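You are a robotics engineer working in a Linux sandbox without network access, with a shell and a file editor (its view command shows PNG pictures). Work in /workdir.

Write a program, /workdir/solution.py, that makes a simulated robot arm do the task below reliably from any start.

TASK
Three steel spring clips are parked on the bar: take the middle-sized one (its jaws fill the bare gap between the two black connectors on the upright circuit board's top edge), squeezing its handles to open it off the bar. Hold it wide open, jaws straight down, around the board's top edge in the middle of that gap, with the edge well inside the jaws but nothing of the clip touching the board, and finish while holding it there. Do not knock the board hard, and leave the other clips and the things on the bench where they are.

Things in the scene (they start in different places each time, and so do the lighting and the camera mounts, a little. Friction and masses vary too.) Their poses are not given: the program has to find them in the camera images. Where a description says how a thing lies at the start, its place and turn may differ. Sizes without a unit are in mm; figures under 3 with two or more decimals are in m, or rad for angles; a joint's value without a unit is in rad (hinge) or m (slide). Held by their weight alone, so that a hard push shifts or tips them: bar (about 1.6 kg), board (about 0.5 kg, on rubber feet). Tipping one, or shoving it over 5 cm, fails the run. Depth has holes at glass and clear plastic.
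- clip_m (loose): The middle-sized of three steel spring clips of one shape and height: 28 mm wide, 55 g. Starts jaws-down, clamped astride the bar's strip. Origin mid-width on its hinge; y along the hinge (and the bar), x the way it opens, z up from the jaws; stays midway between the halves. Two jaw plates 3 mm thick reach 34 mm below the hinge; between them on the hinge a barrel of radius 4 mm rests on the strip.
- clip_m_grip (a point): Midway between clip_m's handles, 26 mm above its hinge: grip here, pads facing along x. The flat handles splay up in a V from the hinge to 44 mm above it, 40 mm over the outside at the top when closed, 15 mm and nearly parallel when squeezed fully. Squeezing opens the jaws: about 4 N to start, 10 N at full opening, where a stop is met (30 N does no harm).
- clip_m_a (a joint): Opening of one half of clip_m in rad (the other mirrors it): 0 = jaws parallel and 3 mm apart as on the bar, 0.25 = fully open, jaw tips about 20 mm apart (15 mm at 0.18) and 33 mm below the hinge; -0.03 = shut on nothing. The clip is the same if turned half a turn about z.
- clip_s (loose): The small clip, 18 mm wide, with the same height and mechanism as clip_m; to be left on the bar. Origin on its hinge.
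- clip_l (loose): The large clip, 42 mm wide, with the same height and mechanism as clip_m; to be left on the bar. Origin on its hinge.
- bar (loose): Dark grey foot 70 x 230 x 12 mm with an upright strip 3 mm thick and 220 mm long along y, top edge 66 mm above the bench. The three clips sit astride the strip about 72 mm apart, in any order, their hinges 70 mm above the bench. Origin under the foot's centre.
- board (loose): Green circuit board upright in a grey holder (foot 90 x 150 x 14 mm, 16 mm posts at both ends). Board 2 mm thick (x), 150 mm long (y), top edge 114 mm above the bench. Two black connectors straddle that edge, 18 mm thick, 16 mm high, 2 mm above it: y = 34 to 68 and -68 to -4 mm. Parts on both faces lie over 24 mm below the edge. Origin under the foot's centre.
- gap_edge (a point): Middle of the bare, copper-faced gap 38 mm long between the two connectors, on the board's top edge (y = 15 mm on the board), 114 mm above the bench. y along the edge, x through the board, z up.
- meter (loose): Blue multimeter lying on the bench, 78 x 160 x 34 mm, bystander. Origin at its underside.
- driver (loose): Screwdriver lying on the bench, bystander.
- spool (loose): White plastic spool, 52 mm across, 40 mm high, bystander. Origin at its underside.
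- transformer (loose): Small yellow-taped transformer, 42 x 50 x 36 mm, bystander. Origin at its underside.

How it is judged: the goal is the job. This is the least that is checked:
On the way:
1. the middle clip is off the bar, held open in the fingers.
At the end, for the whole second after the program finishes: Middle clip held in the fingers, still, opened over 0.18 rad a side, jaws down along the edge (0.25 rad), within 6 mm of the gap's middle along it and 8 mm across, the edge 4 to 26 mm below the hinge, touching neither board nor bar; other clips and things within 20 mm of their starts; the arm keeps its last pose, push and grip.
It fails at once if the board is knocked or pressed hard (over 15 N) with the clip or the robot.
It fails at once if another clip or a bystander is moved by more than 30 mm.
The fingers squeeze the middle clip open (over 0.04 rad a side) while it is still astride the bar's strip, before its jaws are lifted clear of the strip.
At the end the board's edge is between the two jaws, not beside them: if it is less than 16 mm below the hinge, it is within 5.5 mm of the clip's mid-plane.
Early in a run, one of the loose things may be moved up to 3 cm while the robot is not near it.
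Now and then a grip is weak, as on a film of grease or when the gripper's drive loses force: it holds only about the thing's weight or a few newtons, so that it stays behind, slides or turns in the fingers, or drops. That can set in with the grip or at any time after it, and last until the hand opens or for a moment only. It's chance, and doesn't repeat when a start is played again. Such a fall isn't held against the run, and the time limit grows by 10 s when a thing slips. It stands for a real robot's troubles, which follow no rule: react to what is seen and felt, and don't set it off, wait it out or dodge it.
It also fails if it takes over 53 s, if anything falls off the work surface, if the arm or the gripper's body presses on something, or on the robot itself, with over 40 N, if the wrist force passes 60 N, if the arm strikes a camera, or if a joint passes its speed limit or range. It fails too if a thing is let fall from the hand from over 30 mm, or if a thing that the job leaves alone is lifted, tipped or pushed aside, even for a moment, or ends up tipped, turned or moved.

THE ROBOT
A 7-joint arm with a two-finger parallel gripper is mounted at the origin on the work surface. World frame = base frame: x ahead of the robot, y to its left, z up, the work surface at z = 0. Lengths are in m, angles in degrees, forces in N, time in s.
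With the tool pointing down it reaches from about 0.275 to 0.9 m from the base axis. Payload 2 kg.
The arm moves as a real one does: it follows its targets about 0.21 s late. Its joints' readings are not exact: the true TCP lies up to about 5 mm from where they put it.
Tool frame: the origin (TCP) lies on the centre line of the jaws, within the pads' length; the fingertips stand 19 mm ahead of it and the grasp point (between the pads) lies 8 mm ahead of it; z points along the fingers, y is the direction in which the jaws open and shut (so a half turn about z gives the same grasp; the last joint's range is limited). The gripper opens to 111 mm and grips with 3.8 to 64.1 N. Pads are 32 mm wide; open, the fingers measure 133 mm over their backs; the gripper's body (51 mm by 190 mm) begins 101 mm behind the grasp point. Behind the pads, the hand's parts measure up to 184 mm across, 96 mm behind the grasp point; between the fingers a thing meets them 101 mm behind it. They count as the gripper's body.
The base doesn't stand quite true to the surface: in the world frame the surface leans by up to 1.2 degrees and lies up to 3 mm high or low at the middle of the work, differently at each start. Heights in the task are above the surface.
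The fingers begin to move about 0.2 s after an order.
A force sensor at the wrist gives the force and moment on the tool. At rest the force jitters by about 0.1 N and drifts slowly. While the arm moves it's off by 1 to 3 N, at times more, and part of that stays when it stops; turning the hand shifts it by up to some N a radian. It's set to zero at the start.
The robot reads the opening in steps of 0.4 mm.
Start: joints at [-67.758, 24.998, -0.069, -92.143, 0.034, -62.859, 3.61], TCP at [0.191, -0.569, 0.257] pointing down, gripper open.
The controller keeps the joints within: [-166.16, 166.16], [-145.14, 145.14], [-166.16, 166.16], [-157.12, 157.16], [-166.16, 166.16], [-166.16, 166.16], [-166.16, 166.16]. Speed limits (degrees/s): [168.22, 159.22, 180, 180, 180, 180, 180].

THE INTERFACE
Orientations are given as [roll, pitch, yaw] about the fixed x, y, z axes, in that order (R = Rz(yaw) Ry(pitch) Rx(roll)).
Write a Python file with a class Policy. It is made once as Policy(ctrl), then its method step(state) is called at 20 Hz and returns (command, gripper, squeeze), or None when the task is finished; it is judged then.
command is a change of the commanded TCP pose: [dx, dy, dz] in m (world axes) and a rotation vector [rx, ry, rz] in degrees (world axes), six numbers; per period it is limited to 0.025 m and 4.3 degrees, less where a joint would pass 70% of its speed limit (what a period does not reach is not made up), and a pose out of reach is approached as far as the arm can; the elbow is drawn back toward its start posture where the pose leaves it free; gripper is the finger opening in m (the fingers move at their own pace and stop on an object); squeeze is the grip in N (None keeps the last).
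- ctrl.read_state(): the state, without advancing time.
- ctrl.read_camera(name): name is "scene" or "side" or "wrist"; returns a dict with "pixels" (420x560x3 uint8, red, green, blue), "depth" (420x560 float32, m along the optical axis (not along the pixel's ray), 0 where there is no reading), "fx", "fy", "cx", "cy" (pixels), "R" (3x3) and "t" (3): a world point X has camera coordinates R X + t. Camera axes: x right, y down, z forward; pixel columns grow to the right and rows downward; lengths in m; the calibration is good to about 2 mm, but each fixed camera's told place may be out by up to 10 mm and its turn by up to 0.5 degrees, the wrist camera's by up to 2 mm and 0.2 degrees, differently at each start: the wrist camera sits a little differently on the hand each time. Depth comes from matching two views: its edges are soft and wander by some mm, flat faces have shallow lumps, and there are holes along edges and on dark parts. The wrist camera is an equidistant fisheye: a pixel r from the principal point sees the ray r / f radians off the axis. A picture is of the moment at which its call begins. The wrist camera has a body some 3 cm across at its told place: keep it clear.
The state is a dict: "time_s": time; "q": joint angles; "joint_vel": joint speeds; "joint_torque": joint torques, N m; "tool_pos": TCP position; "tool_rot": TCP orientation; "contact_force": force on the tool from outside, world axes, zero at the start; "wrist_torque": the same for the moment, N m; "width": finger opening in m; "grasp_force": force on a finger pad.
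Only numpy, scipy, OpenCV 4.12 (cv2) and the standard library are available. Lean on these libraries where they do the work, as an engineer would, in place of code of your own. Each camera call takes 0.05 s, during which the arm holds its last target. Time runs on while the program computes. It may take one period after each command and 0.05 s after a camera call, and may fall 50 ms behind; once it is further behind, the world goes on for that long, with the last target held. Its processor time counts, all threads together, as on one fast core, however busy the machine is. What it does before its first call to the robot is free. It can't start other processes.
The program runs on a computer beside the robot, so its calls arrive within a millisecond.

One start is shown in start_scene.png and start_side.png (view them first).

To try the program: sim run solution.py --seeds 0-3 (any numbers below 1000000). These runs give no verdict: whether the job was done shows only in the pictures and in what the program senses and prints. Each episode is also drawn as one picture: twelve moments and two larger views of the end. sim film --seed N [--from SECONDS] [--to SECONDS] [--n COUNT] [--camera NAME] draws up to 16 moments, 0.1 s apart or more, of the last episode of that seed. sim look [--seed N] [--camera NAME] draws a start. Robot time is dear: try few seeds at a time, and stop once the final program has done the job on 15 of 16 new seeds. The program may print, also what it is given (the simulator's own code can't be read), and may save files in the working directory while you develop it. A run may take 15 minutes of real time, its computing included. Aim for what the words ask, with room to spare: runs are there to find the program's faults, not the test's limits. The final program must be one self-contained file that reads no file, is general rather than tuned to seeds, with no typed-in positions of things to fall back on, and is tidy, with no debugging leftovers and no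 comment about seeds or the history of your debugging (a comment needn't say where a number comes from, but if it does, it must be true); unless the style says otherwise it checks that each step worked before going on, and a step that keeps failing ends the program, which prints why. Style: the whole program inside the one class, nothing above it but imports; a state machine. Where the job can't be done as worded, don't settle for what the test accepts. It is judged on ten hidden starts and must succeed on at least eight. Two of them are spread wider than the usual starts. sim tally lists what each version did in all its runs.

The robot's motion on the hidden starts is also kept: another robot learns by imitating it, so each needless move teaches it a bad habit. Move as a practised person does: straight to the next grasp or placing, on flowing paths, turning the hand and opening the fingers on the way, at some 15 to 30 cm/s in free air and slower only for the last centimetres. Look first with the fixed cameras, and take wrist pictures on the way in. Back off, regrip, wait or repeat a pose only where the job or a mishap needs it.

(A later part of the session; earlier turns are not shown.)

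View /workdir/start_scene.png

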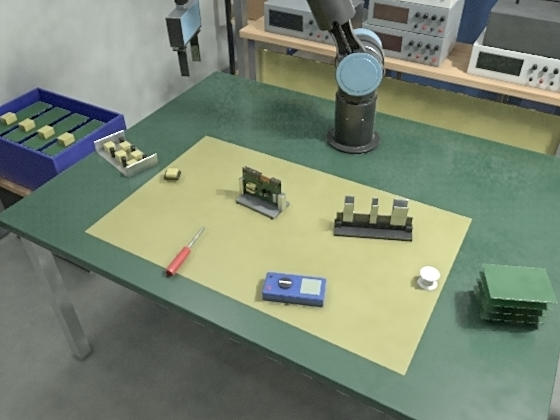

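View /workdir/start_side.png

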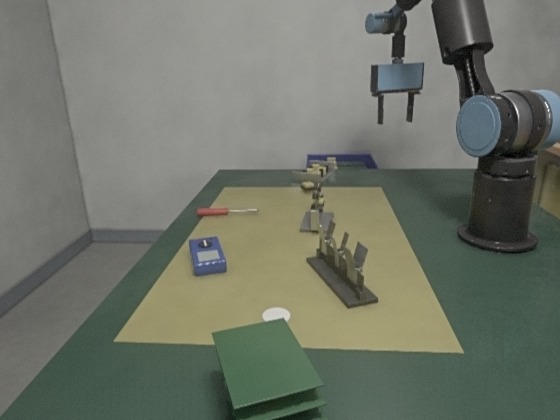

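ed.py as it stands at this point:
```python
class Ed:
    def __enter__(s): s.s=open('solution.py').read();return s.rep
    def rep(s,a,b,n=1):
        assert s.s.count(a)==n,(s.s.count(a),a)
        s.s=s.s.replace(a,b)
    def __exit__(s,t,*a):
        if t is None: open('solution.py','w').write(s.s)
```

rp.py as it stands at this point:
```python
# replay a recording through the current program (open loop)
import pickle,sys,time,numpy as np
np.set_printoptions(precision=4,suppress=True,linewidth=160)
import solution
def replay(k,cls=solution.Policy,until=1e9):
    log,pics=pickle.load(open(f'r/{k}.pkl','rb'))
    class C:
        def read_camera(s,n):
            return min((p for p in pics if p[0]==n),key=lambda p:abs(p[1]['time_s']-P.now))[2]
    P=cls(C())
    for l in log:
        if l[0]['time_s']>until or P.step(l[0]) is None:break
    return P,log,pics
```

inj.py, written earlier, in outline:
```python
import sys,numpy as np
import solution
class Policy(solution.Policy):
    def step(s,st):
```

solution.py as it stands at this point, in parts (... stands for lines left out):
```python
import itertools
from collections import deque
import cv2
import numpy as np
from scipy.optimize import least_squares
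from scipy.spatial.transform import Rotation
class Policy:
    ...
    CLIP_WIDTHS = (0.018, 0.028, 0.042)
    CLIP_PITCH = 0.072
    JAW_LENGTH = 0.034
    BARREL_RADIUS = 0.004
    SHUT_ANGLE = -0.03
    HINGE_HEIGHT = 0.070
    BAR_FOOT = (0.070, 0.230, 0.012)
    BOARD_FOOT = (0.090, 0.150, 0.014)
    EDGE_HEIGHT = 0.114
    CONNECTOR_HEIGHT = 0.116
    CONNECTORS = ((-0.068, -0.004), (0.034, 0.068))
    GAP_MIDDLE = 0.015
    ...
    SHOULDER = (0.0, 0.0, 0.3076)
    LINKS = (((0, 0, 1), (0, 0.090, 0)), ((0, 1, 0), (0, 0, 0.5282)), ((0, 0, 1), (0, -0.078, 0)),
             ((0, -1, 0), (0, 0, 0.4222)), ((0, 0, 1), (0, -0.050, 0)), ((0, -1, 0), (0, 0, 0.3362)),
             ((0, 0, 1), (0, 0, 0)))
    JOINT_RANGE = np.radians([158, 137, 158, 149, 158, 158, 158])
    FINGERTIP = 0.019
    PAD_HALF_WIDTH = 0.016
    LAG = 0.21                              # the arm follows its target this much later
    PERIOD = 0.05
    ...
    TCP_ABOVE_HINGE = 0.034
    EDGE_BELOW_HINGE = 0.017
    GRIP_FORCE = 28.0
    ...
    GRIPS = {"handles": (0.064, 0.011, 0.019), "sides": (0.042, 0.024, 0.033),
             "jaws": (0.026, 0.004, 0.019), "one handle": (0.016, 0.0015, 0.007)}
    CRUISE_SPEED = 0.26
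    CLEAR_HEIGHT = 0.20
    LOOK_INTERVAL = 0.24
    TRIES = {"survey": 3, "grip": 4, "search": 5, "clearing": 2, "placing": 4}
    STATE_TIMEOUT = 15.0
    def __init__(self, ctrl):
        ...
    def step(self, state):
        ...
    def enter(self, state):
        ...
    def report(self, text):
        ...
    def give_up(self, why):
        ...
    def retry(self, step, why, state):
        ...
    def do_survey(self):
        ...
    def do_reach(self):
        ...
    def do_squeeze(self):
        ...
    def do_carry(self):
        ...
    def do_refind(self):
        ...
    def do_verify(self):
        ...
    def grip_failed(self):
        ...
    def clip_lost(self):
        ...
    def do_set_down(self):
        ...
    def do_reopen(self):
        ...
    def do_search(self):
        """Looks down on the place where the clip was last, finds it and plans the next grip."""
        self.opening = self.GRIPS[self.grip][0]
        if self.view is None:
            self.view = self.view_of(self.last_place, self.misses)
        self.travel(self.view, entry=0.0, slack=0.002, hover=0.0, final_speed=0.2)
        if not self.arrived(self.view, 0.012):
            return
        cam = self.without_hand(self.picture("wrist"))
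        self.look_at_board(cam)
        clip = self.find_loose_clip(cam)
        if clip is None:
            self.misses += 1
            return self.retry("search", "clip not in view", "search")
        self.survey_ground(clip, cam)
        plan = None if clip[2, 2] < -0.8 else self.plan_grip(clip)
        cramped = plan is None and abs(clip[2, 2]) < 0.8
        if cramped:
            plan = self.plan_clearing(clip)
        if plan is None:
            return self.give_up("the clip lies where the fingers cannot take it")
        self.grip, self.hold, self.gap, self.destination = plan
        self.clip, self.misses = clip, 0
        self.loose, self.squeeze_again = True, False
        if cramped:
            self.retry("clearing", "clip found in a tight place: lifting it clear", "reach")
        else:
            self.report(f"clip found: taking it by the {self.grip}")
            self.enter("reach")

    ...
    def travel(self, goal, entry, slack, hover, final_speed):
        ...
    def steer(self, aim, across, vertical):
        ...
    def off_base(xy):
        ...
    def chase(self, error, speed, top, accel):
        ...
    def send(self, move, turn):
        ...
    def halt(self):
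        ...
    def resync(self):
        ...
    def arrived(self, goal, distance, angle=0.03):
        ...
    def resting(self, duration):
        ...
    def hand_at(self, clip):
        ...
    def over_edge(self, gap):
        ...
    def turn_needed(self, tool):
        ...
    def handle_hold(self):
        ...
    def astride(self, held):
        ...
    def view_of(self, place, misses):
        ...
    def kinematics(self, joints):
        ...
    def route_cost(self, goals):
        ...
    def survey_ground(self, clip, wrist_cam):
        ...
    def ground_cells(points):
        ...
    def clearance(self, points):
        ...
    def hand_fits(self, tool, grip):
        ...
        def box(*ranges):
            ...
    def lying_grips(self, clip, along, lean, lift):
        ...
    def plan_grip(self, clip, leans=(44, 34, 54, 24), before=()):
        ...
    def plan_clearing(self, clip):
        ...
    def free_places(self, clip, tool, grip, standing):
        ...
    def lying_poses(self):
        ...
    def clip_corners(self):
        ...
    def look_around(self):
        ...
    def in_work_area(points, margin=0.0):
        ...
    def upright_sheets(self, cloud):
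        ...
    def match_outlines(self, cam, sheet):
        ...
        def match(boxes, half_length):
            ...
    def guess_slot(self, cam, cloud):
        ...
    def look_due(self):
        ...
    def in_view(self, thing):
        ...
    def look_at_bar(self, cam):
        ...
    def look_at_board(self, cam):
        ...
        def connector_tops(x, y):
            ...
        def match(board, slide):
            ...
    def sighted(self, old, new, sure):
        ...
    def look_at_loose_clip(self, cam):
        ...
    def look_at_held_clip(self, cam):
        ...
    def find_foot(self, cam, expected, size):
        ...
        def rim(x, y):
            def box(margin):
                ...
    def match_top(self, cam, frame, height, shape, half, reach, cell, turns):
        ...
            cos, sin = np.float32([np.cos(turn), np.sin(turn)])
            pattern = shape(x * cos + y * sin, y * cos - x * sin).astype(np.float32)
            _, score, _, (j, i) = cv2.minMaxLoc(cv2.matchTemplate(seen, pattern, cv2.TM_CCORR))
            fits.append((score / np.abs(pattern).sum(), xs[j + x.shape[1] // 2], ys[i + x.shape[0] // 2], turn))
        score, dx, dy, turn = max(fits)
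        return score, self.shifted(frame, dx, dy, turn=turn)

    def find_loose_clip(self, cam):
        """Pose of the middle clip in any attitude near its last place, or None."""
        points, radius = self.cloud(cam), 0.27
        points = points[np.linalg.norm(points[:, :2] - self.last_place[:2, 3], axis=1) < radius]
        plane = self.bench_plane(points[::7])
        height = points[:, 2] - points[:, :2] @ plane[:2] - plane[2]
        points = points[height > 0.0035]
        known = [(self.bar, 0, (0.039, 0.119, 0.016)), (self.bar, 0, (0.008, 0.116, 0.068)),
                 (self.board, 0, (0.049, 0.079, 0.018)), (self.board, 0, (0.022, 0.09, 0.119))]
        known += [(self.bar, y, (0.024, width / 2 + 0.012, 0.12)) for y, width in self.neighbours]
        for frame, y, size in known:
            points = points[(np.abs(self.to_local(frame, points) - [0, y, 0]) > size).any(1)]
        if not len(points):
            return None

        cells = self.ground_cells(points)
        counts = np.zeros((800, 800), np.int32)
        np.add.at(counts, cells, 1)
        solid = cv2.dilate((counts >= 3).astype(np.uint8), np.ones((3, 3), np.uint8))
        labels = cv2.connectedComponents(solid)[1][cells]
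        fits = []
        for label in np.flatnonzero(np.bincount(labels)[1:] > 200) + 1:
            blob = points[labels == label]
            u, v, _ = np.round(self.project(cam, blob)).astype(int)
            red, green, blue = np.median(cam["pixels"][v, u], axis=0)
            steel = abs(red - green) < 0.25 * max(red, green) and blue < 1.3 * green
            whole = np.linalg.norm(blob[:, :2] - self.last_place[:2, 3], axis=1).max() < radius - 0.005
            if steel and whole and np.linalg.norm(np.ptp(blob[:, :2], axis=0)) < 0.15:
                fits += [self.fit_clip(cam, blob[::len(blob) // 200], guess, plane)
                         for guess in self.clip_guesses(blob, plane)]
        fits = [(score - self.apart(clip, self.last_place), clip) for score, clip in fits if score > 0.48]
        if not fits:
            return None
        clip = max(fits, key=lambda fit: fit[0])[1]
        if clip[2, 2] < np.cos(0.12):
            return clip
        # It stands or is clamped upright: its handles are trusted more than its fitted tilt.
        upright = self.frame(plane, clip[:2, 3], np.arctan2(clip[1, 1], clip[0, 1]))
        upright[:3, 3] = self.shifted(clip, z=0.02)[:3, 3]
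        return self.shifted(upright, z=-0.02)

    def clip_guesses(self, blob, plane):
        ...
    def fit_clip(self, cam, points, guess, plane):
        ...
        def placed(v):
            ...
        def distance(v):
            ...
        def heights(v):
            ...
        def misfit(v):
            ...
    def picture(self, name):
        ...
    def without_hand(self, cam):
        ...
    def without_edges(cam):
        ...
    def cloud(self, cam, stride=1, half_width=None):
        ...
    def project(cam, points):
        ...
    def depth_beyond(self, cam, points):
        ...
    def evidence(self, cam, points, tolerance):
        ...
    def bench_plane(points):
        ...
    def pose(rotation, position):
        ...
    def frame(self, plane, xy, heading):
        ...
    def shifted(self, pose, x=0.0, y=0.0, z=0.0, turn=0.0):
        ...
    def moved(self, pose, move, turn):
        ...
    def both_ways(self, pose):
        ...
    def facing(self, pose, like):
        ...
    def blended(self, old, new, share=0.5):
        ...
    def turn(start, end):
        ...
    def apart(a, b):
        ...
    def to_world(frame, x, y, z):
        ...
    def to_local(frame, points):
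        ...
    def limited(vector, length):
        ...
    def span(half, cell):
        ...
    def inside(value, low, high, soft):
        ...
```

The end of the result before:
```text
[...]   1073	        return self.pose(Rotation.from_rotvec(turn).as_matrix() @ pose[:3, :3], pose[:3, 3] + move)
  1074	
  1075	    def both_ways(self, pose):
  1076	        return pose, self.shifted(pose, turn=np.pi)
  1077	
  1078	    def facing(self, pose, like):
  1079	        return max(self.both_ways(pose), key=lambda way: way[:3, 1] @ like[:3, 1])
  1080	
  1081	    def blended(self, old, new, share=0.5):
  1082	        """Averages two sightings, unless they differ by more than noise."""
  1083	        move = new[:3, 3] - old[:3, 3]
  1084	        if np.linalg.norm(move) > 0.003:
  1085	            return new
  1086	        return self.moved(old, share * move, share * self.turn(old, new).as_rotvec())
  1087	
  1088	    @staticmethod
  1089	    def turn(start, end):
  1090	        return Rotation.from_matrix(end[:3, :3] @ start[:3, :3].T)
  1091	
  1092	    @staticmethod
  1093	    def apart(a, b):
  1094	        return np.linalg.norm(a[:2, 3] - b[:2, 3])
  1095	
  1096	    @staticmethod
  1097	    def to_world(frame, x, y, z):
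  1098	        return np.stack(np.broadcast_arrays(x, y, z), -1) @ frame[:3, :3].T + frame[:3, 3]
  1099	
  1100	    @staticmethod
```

```bash
cd /workdir && sed -n 746,860p solution.py; sed -n 1098,1130p solution.py; cat t10.py; cat t8.py; cat mode.txt which.txt
```

```text
        self.gap = self.shifted(self.gap, z=self.EDGE_HEIGHT - self.to_local(bar, self.gap[:3, 3])[2])
        clip = self.facing(self.shifted(bar, y=places[slot, 1], z=self.HINGE_HEIGHT), self.clip)
        points = self.to_local(clip, self.cloud(cam, 2, 200))
        points = points[(np.abs(points - [0, 0, 0.026]) < [0.022, 0.014, 0.012]).all(1)]
        if whole and len(points) > 20:      # across the bar: the middle of the handles' V
            fit = least_squares(lambda v: np.abs(points[:, 0] - v[0]) - v[1] - 0.3 * points[:, 2],
                                [0.0, 0.004], loss="cauchy", f_scale=0.001)
            clip = self.shifted(clip, x=fit.x[0])
        self.clip = self.slot = self.sighted(self.clip, clip, whole)
        self.neighbours = [(places[other, size], self.CLIP_WIDTHS[size])
                           for other, size in enumerate(orders[0]) if other != slot]

    def look_at_board(self, cam):
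        """Updates the poses of the board and of its gap; tells whether they were seen."""
        def connector_tops(x, y):
            tops = self.inside(x, -0.009, 0.009, 0.001) * sum(self.inside(y, *ends, 0.001) for ends in self.CONNECTORS)
            return (2 * tops - 1) * np.where(np.abs(x) < 0.003, tops, 1)

        def match(board, slide):
            return self.match_top(cam, board, self.CONNECTOR_HEIGHT, connector_tops,
                                  (0.014, 0.075), (0.006, slide), 0.0005, [0.0])

        score, board = self.find_foot(cam, self.board, self.BOARD_FOOT)
        if score > (0.45 if self.gap_side_known else 0.3):
            # The foot is the same either way round; the connectors tell on which side the gap lies.
            (score, fitted), (rival, turned) = (match(way, 0.006) for way in self.both_ways(board))
            if abs(score - rival) > 0.04:
                self.gap_side_known = True
                if rival > score:
                    score, fitted = rival, turned
            seen = self.gap_side_known and score > 0.22
        elif self.gap_side_known:
            # The hand hides the foot: follow the connectors alone.
            board = self.shifted(self.board, z=self.to_local(self.board, board[:3, 3])[2])
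            score, fitted = match(board, 0.020)
            seen = score > 0.16
        else:
            return False
        if seen or not self.fixes:
            self.board = fitted if seen else self.facing(board, fitted)
            gap = self.facing(self.shifted(self.board, y=self.GAP_MIDDLE, z=self.EDGE_HEIGHT), self.gap)
            self.gap = self.sighted(self.gap, gap, seen)
        if seen:
            self.gap_seen = self.now
        return seen

    def sighted(self, old, new, sure):
        """Takes in a sighting of the target, and counts the sure ones that agree."""
        self.fixes = sure + (self.fixes if self.apart(old, new) < 0.003 else 0)
        return self.blended(old, new)

    def look_at_loose_clip(self, cam):
        """Corrects the place of a clip that was found before from another pose of the arm."""
        cloud = self.cloud(cam, 2)
        plane = self.bench_plane(cloud[np.linalg.norm(cloud[:, :2] - self.clip[:2, 3], axis=1) < 0.2][::5])
        own = (np.abs(self.to_local(self.clip, cloud) - [0, 0, 0.005]) < [0.026, 0.019, 0.045]).all(1)
        points = cloud[own & (cloud[:, 2] - cloud[:, :2] @ plane[:2] - plane[2] > 0.0035)]
        if len(points) < 100:
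            return
        score, clip = self.fit_clip(cam, points[::len(points) // 100], self.clip, plane)
        move = self.shifted(clip, z=0.02)[:3, 3] - self.shifted(self.clip, z=0.02)[:3, 3]
        if score > 0.45 and np.linalg.norm(move) < 0.008:
            self.clip = self.moved(self.clip, 0.6 * move, np.zeros(3))

    def look_at_held_clip(self, cam):
        """Updates the clip's pose in the hand from its barrel, seen between the fingers."""
        cloud = self.cloud(cam, half_width=20)
        points = self.to_local(self.tool @ self.hold, cloud[cloud[:, 2] > self.gap[2, 3] + 0.006])
        yz = points[(np.abs(points) < [0.002, 0.045, 0.035]).all(1), 1:]
        if len(yz) < 60:
            return False
        lines = []
        for pitch in np.radians(np.arange(-45, 46, 3)):
            height = yz @ [-np.sin(pitch), np.cos(pitch)]
            counts, edges = np.histogram(height, 120, (-0.06, 0.06))
            level = edges[np.argmax(counts[:-1] + counts[1:]) + 1]
            lines.append(yz[np.abs(height - level) < 0.0012])
        barrel = max(lines, key=len)
        dy, dz, y, z = cv2.fitLine(barrel.astype(np.float32), cv2.DIST_L2, 0, 0.001, 0.001).ravel()
        ends = np.percentile((barrel - [y, z]) @ [dy, dz], [2, 98])
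        if len(barrel) < 60 or not 0.021 < np.ptp(ends) < 0.034:
            return False

        top = self.pose(Rotation.from_euler("x", np.arctan(dz / dy)), [0, y + dy * ends.mean(), z + dz * ends.mean()])
        change = self.shifted(top, z=-self.BARREL_RADIUS)
        shift, turn = np.linalg.norm(change[:3, 3]), abs(np.arctan(dz / dy))
        if turn < 0.06:
            change[:3, :3] = np.eye(3)
        if np.isinf(self.hold_seen):
            self.hold = self.hold @ change
        elif shift > 0.003 or turn > 0.09:
            self.report(f"the clip has slid {1000 * shift:.0f} mm and turned {np.degrees(turn):.0f} degrees")
            self.hold, self.slips = self.hold @ change, self.slips + 1
        else:
            self.hold = self.blended(self.hold, self.hold @ change, 0.3)
        self.hold_seen = self.now
        return True

    def find_foot(self, cam, expected, size):
        """(score, frame) of the rectangular foot of the bar or the board, near where it is expected."""
        def rim(x, y):
            def box(margin):
                width, length = size[0] / 2 + margin, size[1] / 2 + margin
                return self.inside(x, -width, width, 0.004) * self.inside(y, -length, length, 0.004)
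            return 2 * box(0) - box(0.012) - box(-0.018)

        points = self.cloud(cam, 6)
        points = points[np.linalg.norm(points[:, :2] - expected[:2, 3], axis=1) < 0.25]
        if np.sum(np.abs(points[:, 2]) < 0.04) < 200:
            return 0.0, expected
        frame = self.frame(self.bench_plane(points), expected[:2, 3], np.arctan2(expected[1, 1], expected[0, 1]))
        half = np.array(size[:2]) / 2
        coarse, fine = np.radians(self.span(12, 3)), np.radians(self.span(2.1, 0.7))
        _, frame = self.match_top(cam, frame, size[2], rim, half + [0.03, 0.02], (0.06, 0.06), 0.004, coarse)
        return self.match_top(cam, frame, size[2], rim, half + [0.018, 0.015], (0.0045, 0.0045), 0.0015, fine)
        return np.stack(np.broadcast_arrays(x, y, z), -1) @ frame[:3, :3].T + frame[:3, 3]

    @staticmethod
    def to_local(frame, points):
        return (points - frame[:3, 3]) @ frame[:3, :3]

    @staticmethod
    def limited(vector, length):
        return vector * min(1.0, length / (np.linalg.norm(vector) + 1e-12))

    @staticmethod
    def span(half, cell):
        count = round(half / cell)
        return np.arange(-count, count + 1) * cell

    @staticmethod
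    def inside(value, low, high, soft):
        return np.clip(np.minimum(value - low, high - value) / soft + 0.5, 0, 1)
from rp import *
import inj
class Q(inj.Policy):
    def fit_clip(s,*a):
        r=super().fit_clip(*a);print('fit',round(r[0],2),r[1][:3,3],r[1][2,:3],s.apart(r[1],s.last_place).round(2));return r
    def look_at_board(s,c):
        b=s.board[:3,3];r=super().look_at_board(c);print('board',r,b,s.board[:3,3]);return r
    def survey_ground(s,c,*a): print('clip',c[:3,3],'up',c[2,:3]);return super().survey_ground(c,*a)
replay(42,Q)
from rp import *
import cv2
def search(k):
    log,pics=pickle.load(open(f'r/{k}.pkl','rb'))
    t=[l[0]['time_s'] for l in log if l[2]=='carry'][0]
    P,_,_=replay(k,Q,t)
    for n,st,c,s in pics:
        if s=='search' and n=='wrist':
            P.now=st['time_s'];P.enter('search');P.last_place=P.pose(P.tool[:3,:3],st['tool_pos']);P.view=P.pose(solution.Rotation.from_euler('xyz',st['tool_rot'],degrees=True),st['tool_pos']);P.target=P.view.copy()
            t=time.time();P.step(st);print('\n',k,P.state,P.grip,time.time()-t,'\n',P.hand_at(P.clip),P.destination)
    return P
class Q(solution.Policy):
    pass
    def fit_clip(s,*a):
        r=super().fit_clip(*a);print('fit',round(r[0],2),r[1][:3,3],r[1][2,:3]);return r
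    def hand_fits_(s,t):
        s.v=1;r=super().hand_fits(t);s.v=0;print(r,end='; ');return r
    v=0
    def clearance(s,p):
        r=super().clearance(p)
        if s.v:print(round(r,4),end=' ')
        return r
    def route_cost(s,g):
        r=super().route_cost(g)
        pass
        return r
G=[search(k).ground[1][360:510,175:425] for k in map(int,sys.argv[1:])]
cv2.imwrite('m.png',cv2.resize(cv2.applyColorMap((np.vstack(G)*2000).astype(np.uint8),cv2.COLORMAP_TURBO),None,fx=3,fy=3,interpolation=0))
open 1.6 0.2
inj
```

```bash
cd /workdir && cp solution.py sol_before_merge.py && python3 - <<'E'
from ed import Ed
with Ed() as rep:
    rep('''        clip = self.find_loose_clip(cam)
        if clip is None:
            self.misses''','''        clip = self.find_loose_clip(cam, 0.0035)
        if clip is None:                    # it may touch something low
            clip = self.find_loose_clip(cam, 0.011)
        if clip is None:
            self.misses''')
    rep('''    def find_loose_clip(self, cam):
        """Pose of the middle clip in any attitude near its last place, or None."""''','''    def find_loose_clip(self, cam, level):
        """Pose of the middle clip near its last place, from what rises above the level, or None."""''')
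    rep('points = points[height > 0.0035]','points = points[height > level]')
E
python3 t10.py 2>&1 | tail -40
```

```text
 5.25 s: clip gripped
board True [ 0.6367 -0.1956  0.0069] [ 0.6066 -0.1769  0.0007]
board True [ 0.6066 -0.1769  0.0007] [ 0.6074 -0.1787  0.0011]
board True [ 0.6074 -0.1787  0.0011] [ 0.6078 -0.1796  0.0013]
inject open 6.9
board True [ 0.6078 -0.1796  0.0013] [ 0.6072 -0.1805  0.0015]
board True [ 0.6072 -0.1805  0.0015] [ 0.6072 -0.1805  0.0015]
board True [ 0.6072 -0.1805  0.0015] [ 0.6072 -0.1805  0.0014]
 7.65 s: the clip has left the fingers
board True [ 0.6072 -0.1805  0.0014] [ 0.6072 -0.1805  0.0014]
 8.25 s: clip not in view
board True [ 0.6072 -0.1805  0.0014] [ 0.6083 -0.1794  0.0015]
 9.25 s: clip not in view
board True [ 0.6083 -0.1794  0.0015] [ 0.6076 -0.1825  0.0017]
10.40 s: clip not in view
board True [ 0.6076 -0.1825  0.0017] [ 0.6057 -0.1807  0.0013]
11.55 s: clip not in view
board True [ 0.6057 -0.1807  0.0013] [ 0.6064 -0.1787  0.0009]
12.70 s: clip not in view
board True [ 0.6064 -0.1787  0.0009] [ 0.6088 -0.1803  0.0014]
13.85 s: giving up: the search keeps failing (clip not in view)
```

```bash
cd /workdir && cat > t13.py <<'E'
from rp import *
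import inj,cv2
ims=[]
class Q(inj.Policy):
    def find_loose_clip(s,cam,level):
        p=s.cloud(cam);p=p[np.linalg.norm(p[:,:2]-s.last_place[:2,3],axis=1)<.27]
        pl=s.bench_plane(p[::7]);h=p[:,2]-p[:,:2]@pl[:2]-pl[2]
        im=np.zeros((540,540),np.float32);ij=((p[:,:2]-s.last_place[:2,3])/.001+270).astype(int).clip(0,539)
        k=h>level
        np.maximum.at(im,tuple(ij[k].T),h[k]); 
        if level>0.01 and len(ims)<4: ims.append(cv2.applyColorMap((im*5000).clip(0,255).astype(np.uint8),cv2.COLORMAP_TURBO)); ims.append(cv2.resize(cam['pixels'][:,:,::-1],(540,540)))
        return super().find_loose_clip(cam,level)
replay(42,Q)
cv2.imwrite('m.png',np.vstack([np.hstack(ims[:2]),np.hstack(ims[2:])]))
E
python3 t13.py >/dev/null
```

View /workdir/m.png

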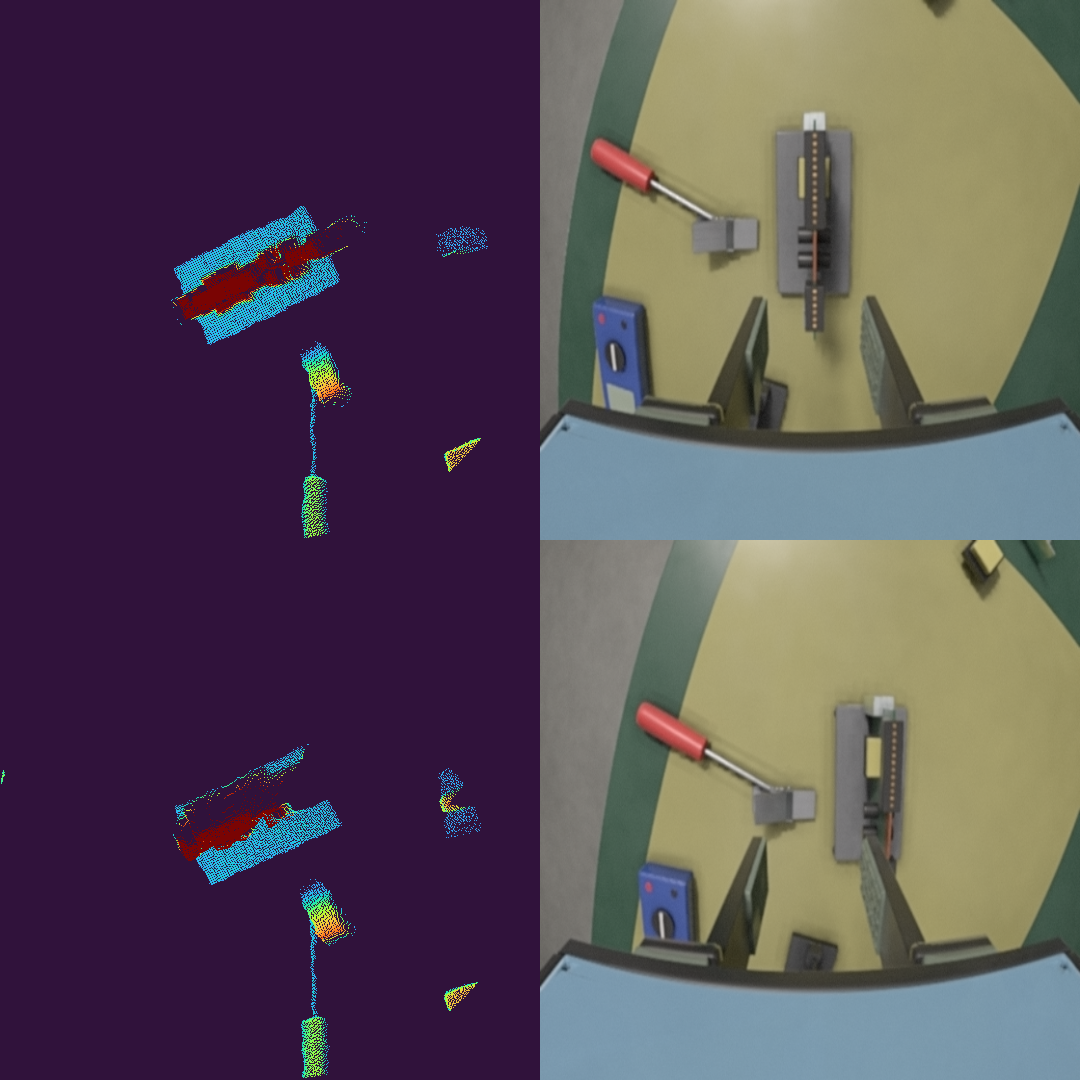

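```bash
cd /workdir && cp sol_before_merge.py solution.py && python3 - <<'E'
from ed import Ed
with Ed() as rep:
    rep('''        clip = self.find_loose_clip(cam)
        if clip is None:
            self.misses''','''        clip = self.find_loose_clip(cam, 1)
        if clip is None:                    # it may touch something thin
            clip = self.find_loose_clip(cam, 7)
        if clip is None:
            self.misses''')
    rep('''    def find_loose_clip(self, cam):
        """Pose of the middle clip in any attitude near its last place, or None."""''','''    def find_loose_clip(self, cam, thinnest):
        """Pose of the middle clip near its last place, or None; parts under `thinnest` cells wide are cut off."""''')
    rep('''        labels = cv2.connectedComponents(solid)[1][cells]
''','''        solid = cv2.morphologyEx(solid, cv2.MORPH_OPEN, cv2.getStructuringElement(cv2.MORPH_ELLIPSE, (thinnest,) * 2))
        labels = cv2.connectedComponents(solid)[1][cells]
''')
E
python3 t10.py 2>&1 | tail -40 | head -30; awk 'length>120' solution.py
```

```text
 5.25 s: clip gripped
board True [ 0.6367 -0.1956  0.0069] [ 0.6066 -0.1769  0.0007]
board True [ 0.6066 -0.1769  0.0007] [ 0.6074 -0.1787  0.0011]
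board True [ 0.6074 -0.1787  0.0011] [ 0.6078 -0.1796  0.0013]
inject open 6.9
board True [ 0.6078 -0.1796  0.0013] [ 0.6072 -0.1805  0.0015]
board True [ 0.6072 -0.1805  0.0015] [ 0.6072 -0.1805  0.0015]
board True [ 0.6072 -0.1805  0.0015] [ 0.6072 -0.1805  0.0014]
 7.65 s: the clip has left the fingers
board True [ 0.6072 -0.1805  0.0014] [ 0.6072 -0.1805  0.0014]
fit 0.25 [ 0.6998 -0.1184  0.0225] [ 0.2131  0.9751 -0.061 ] 0.11
fit 0.26 [ 0.7132 -0.1162  0.0171] [-0.9457  0.0438  0.3222] 0.12
fit 0.24 [ 0.6953 -0.12    0.0211] [ 0.2193  0.9753 -0.0273] 0.11
fit 0.72 [ 0.6967 -0.1187  0.015 ] [-0.9661 -0.0934  0.2406] 0.11
clip [ 0.6967 -0.1187  0.015 ] up [-0.9661 -0.0934  0.2406]
 8.25 s: clip found: taking it by the sides
```

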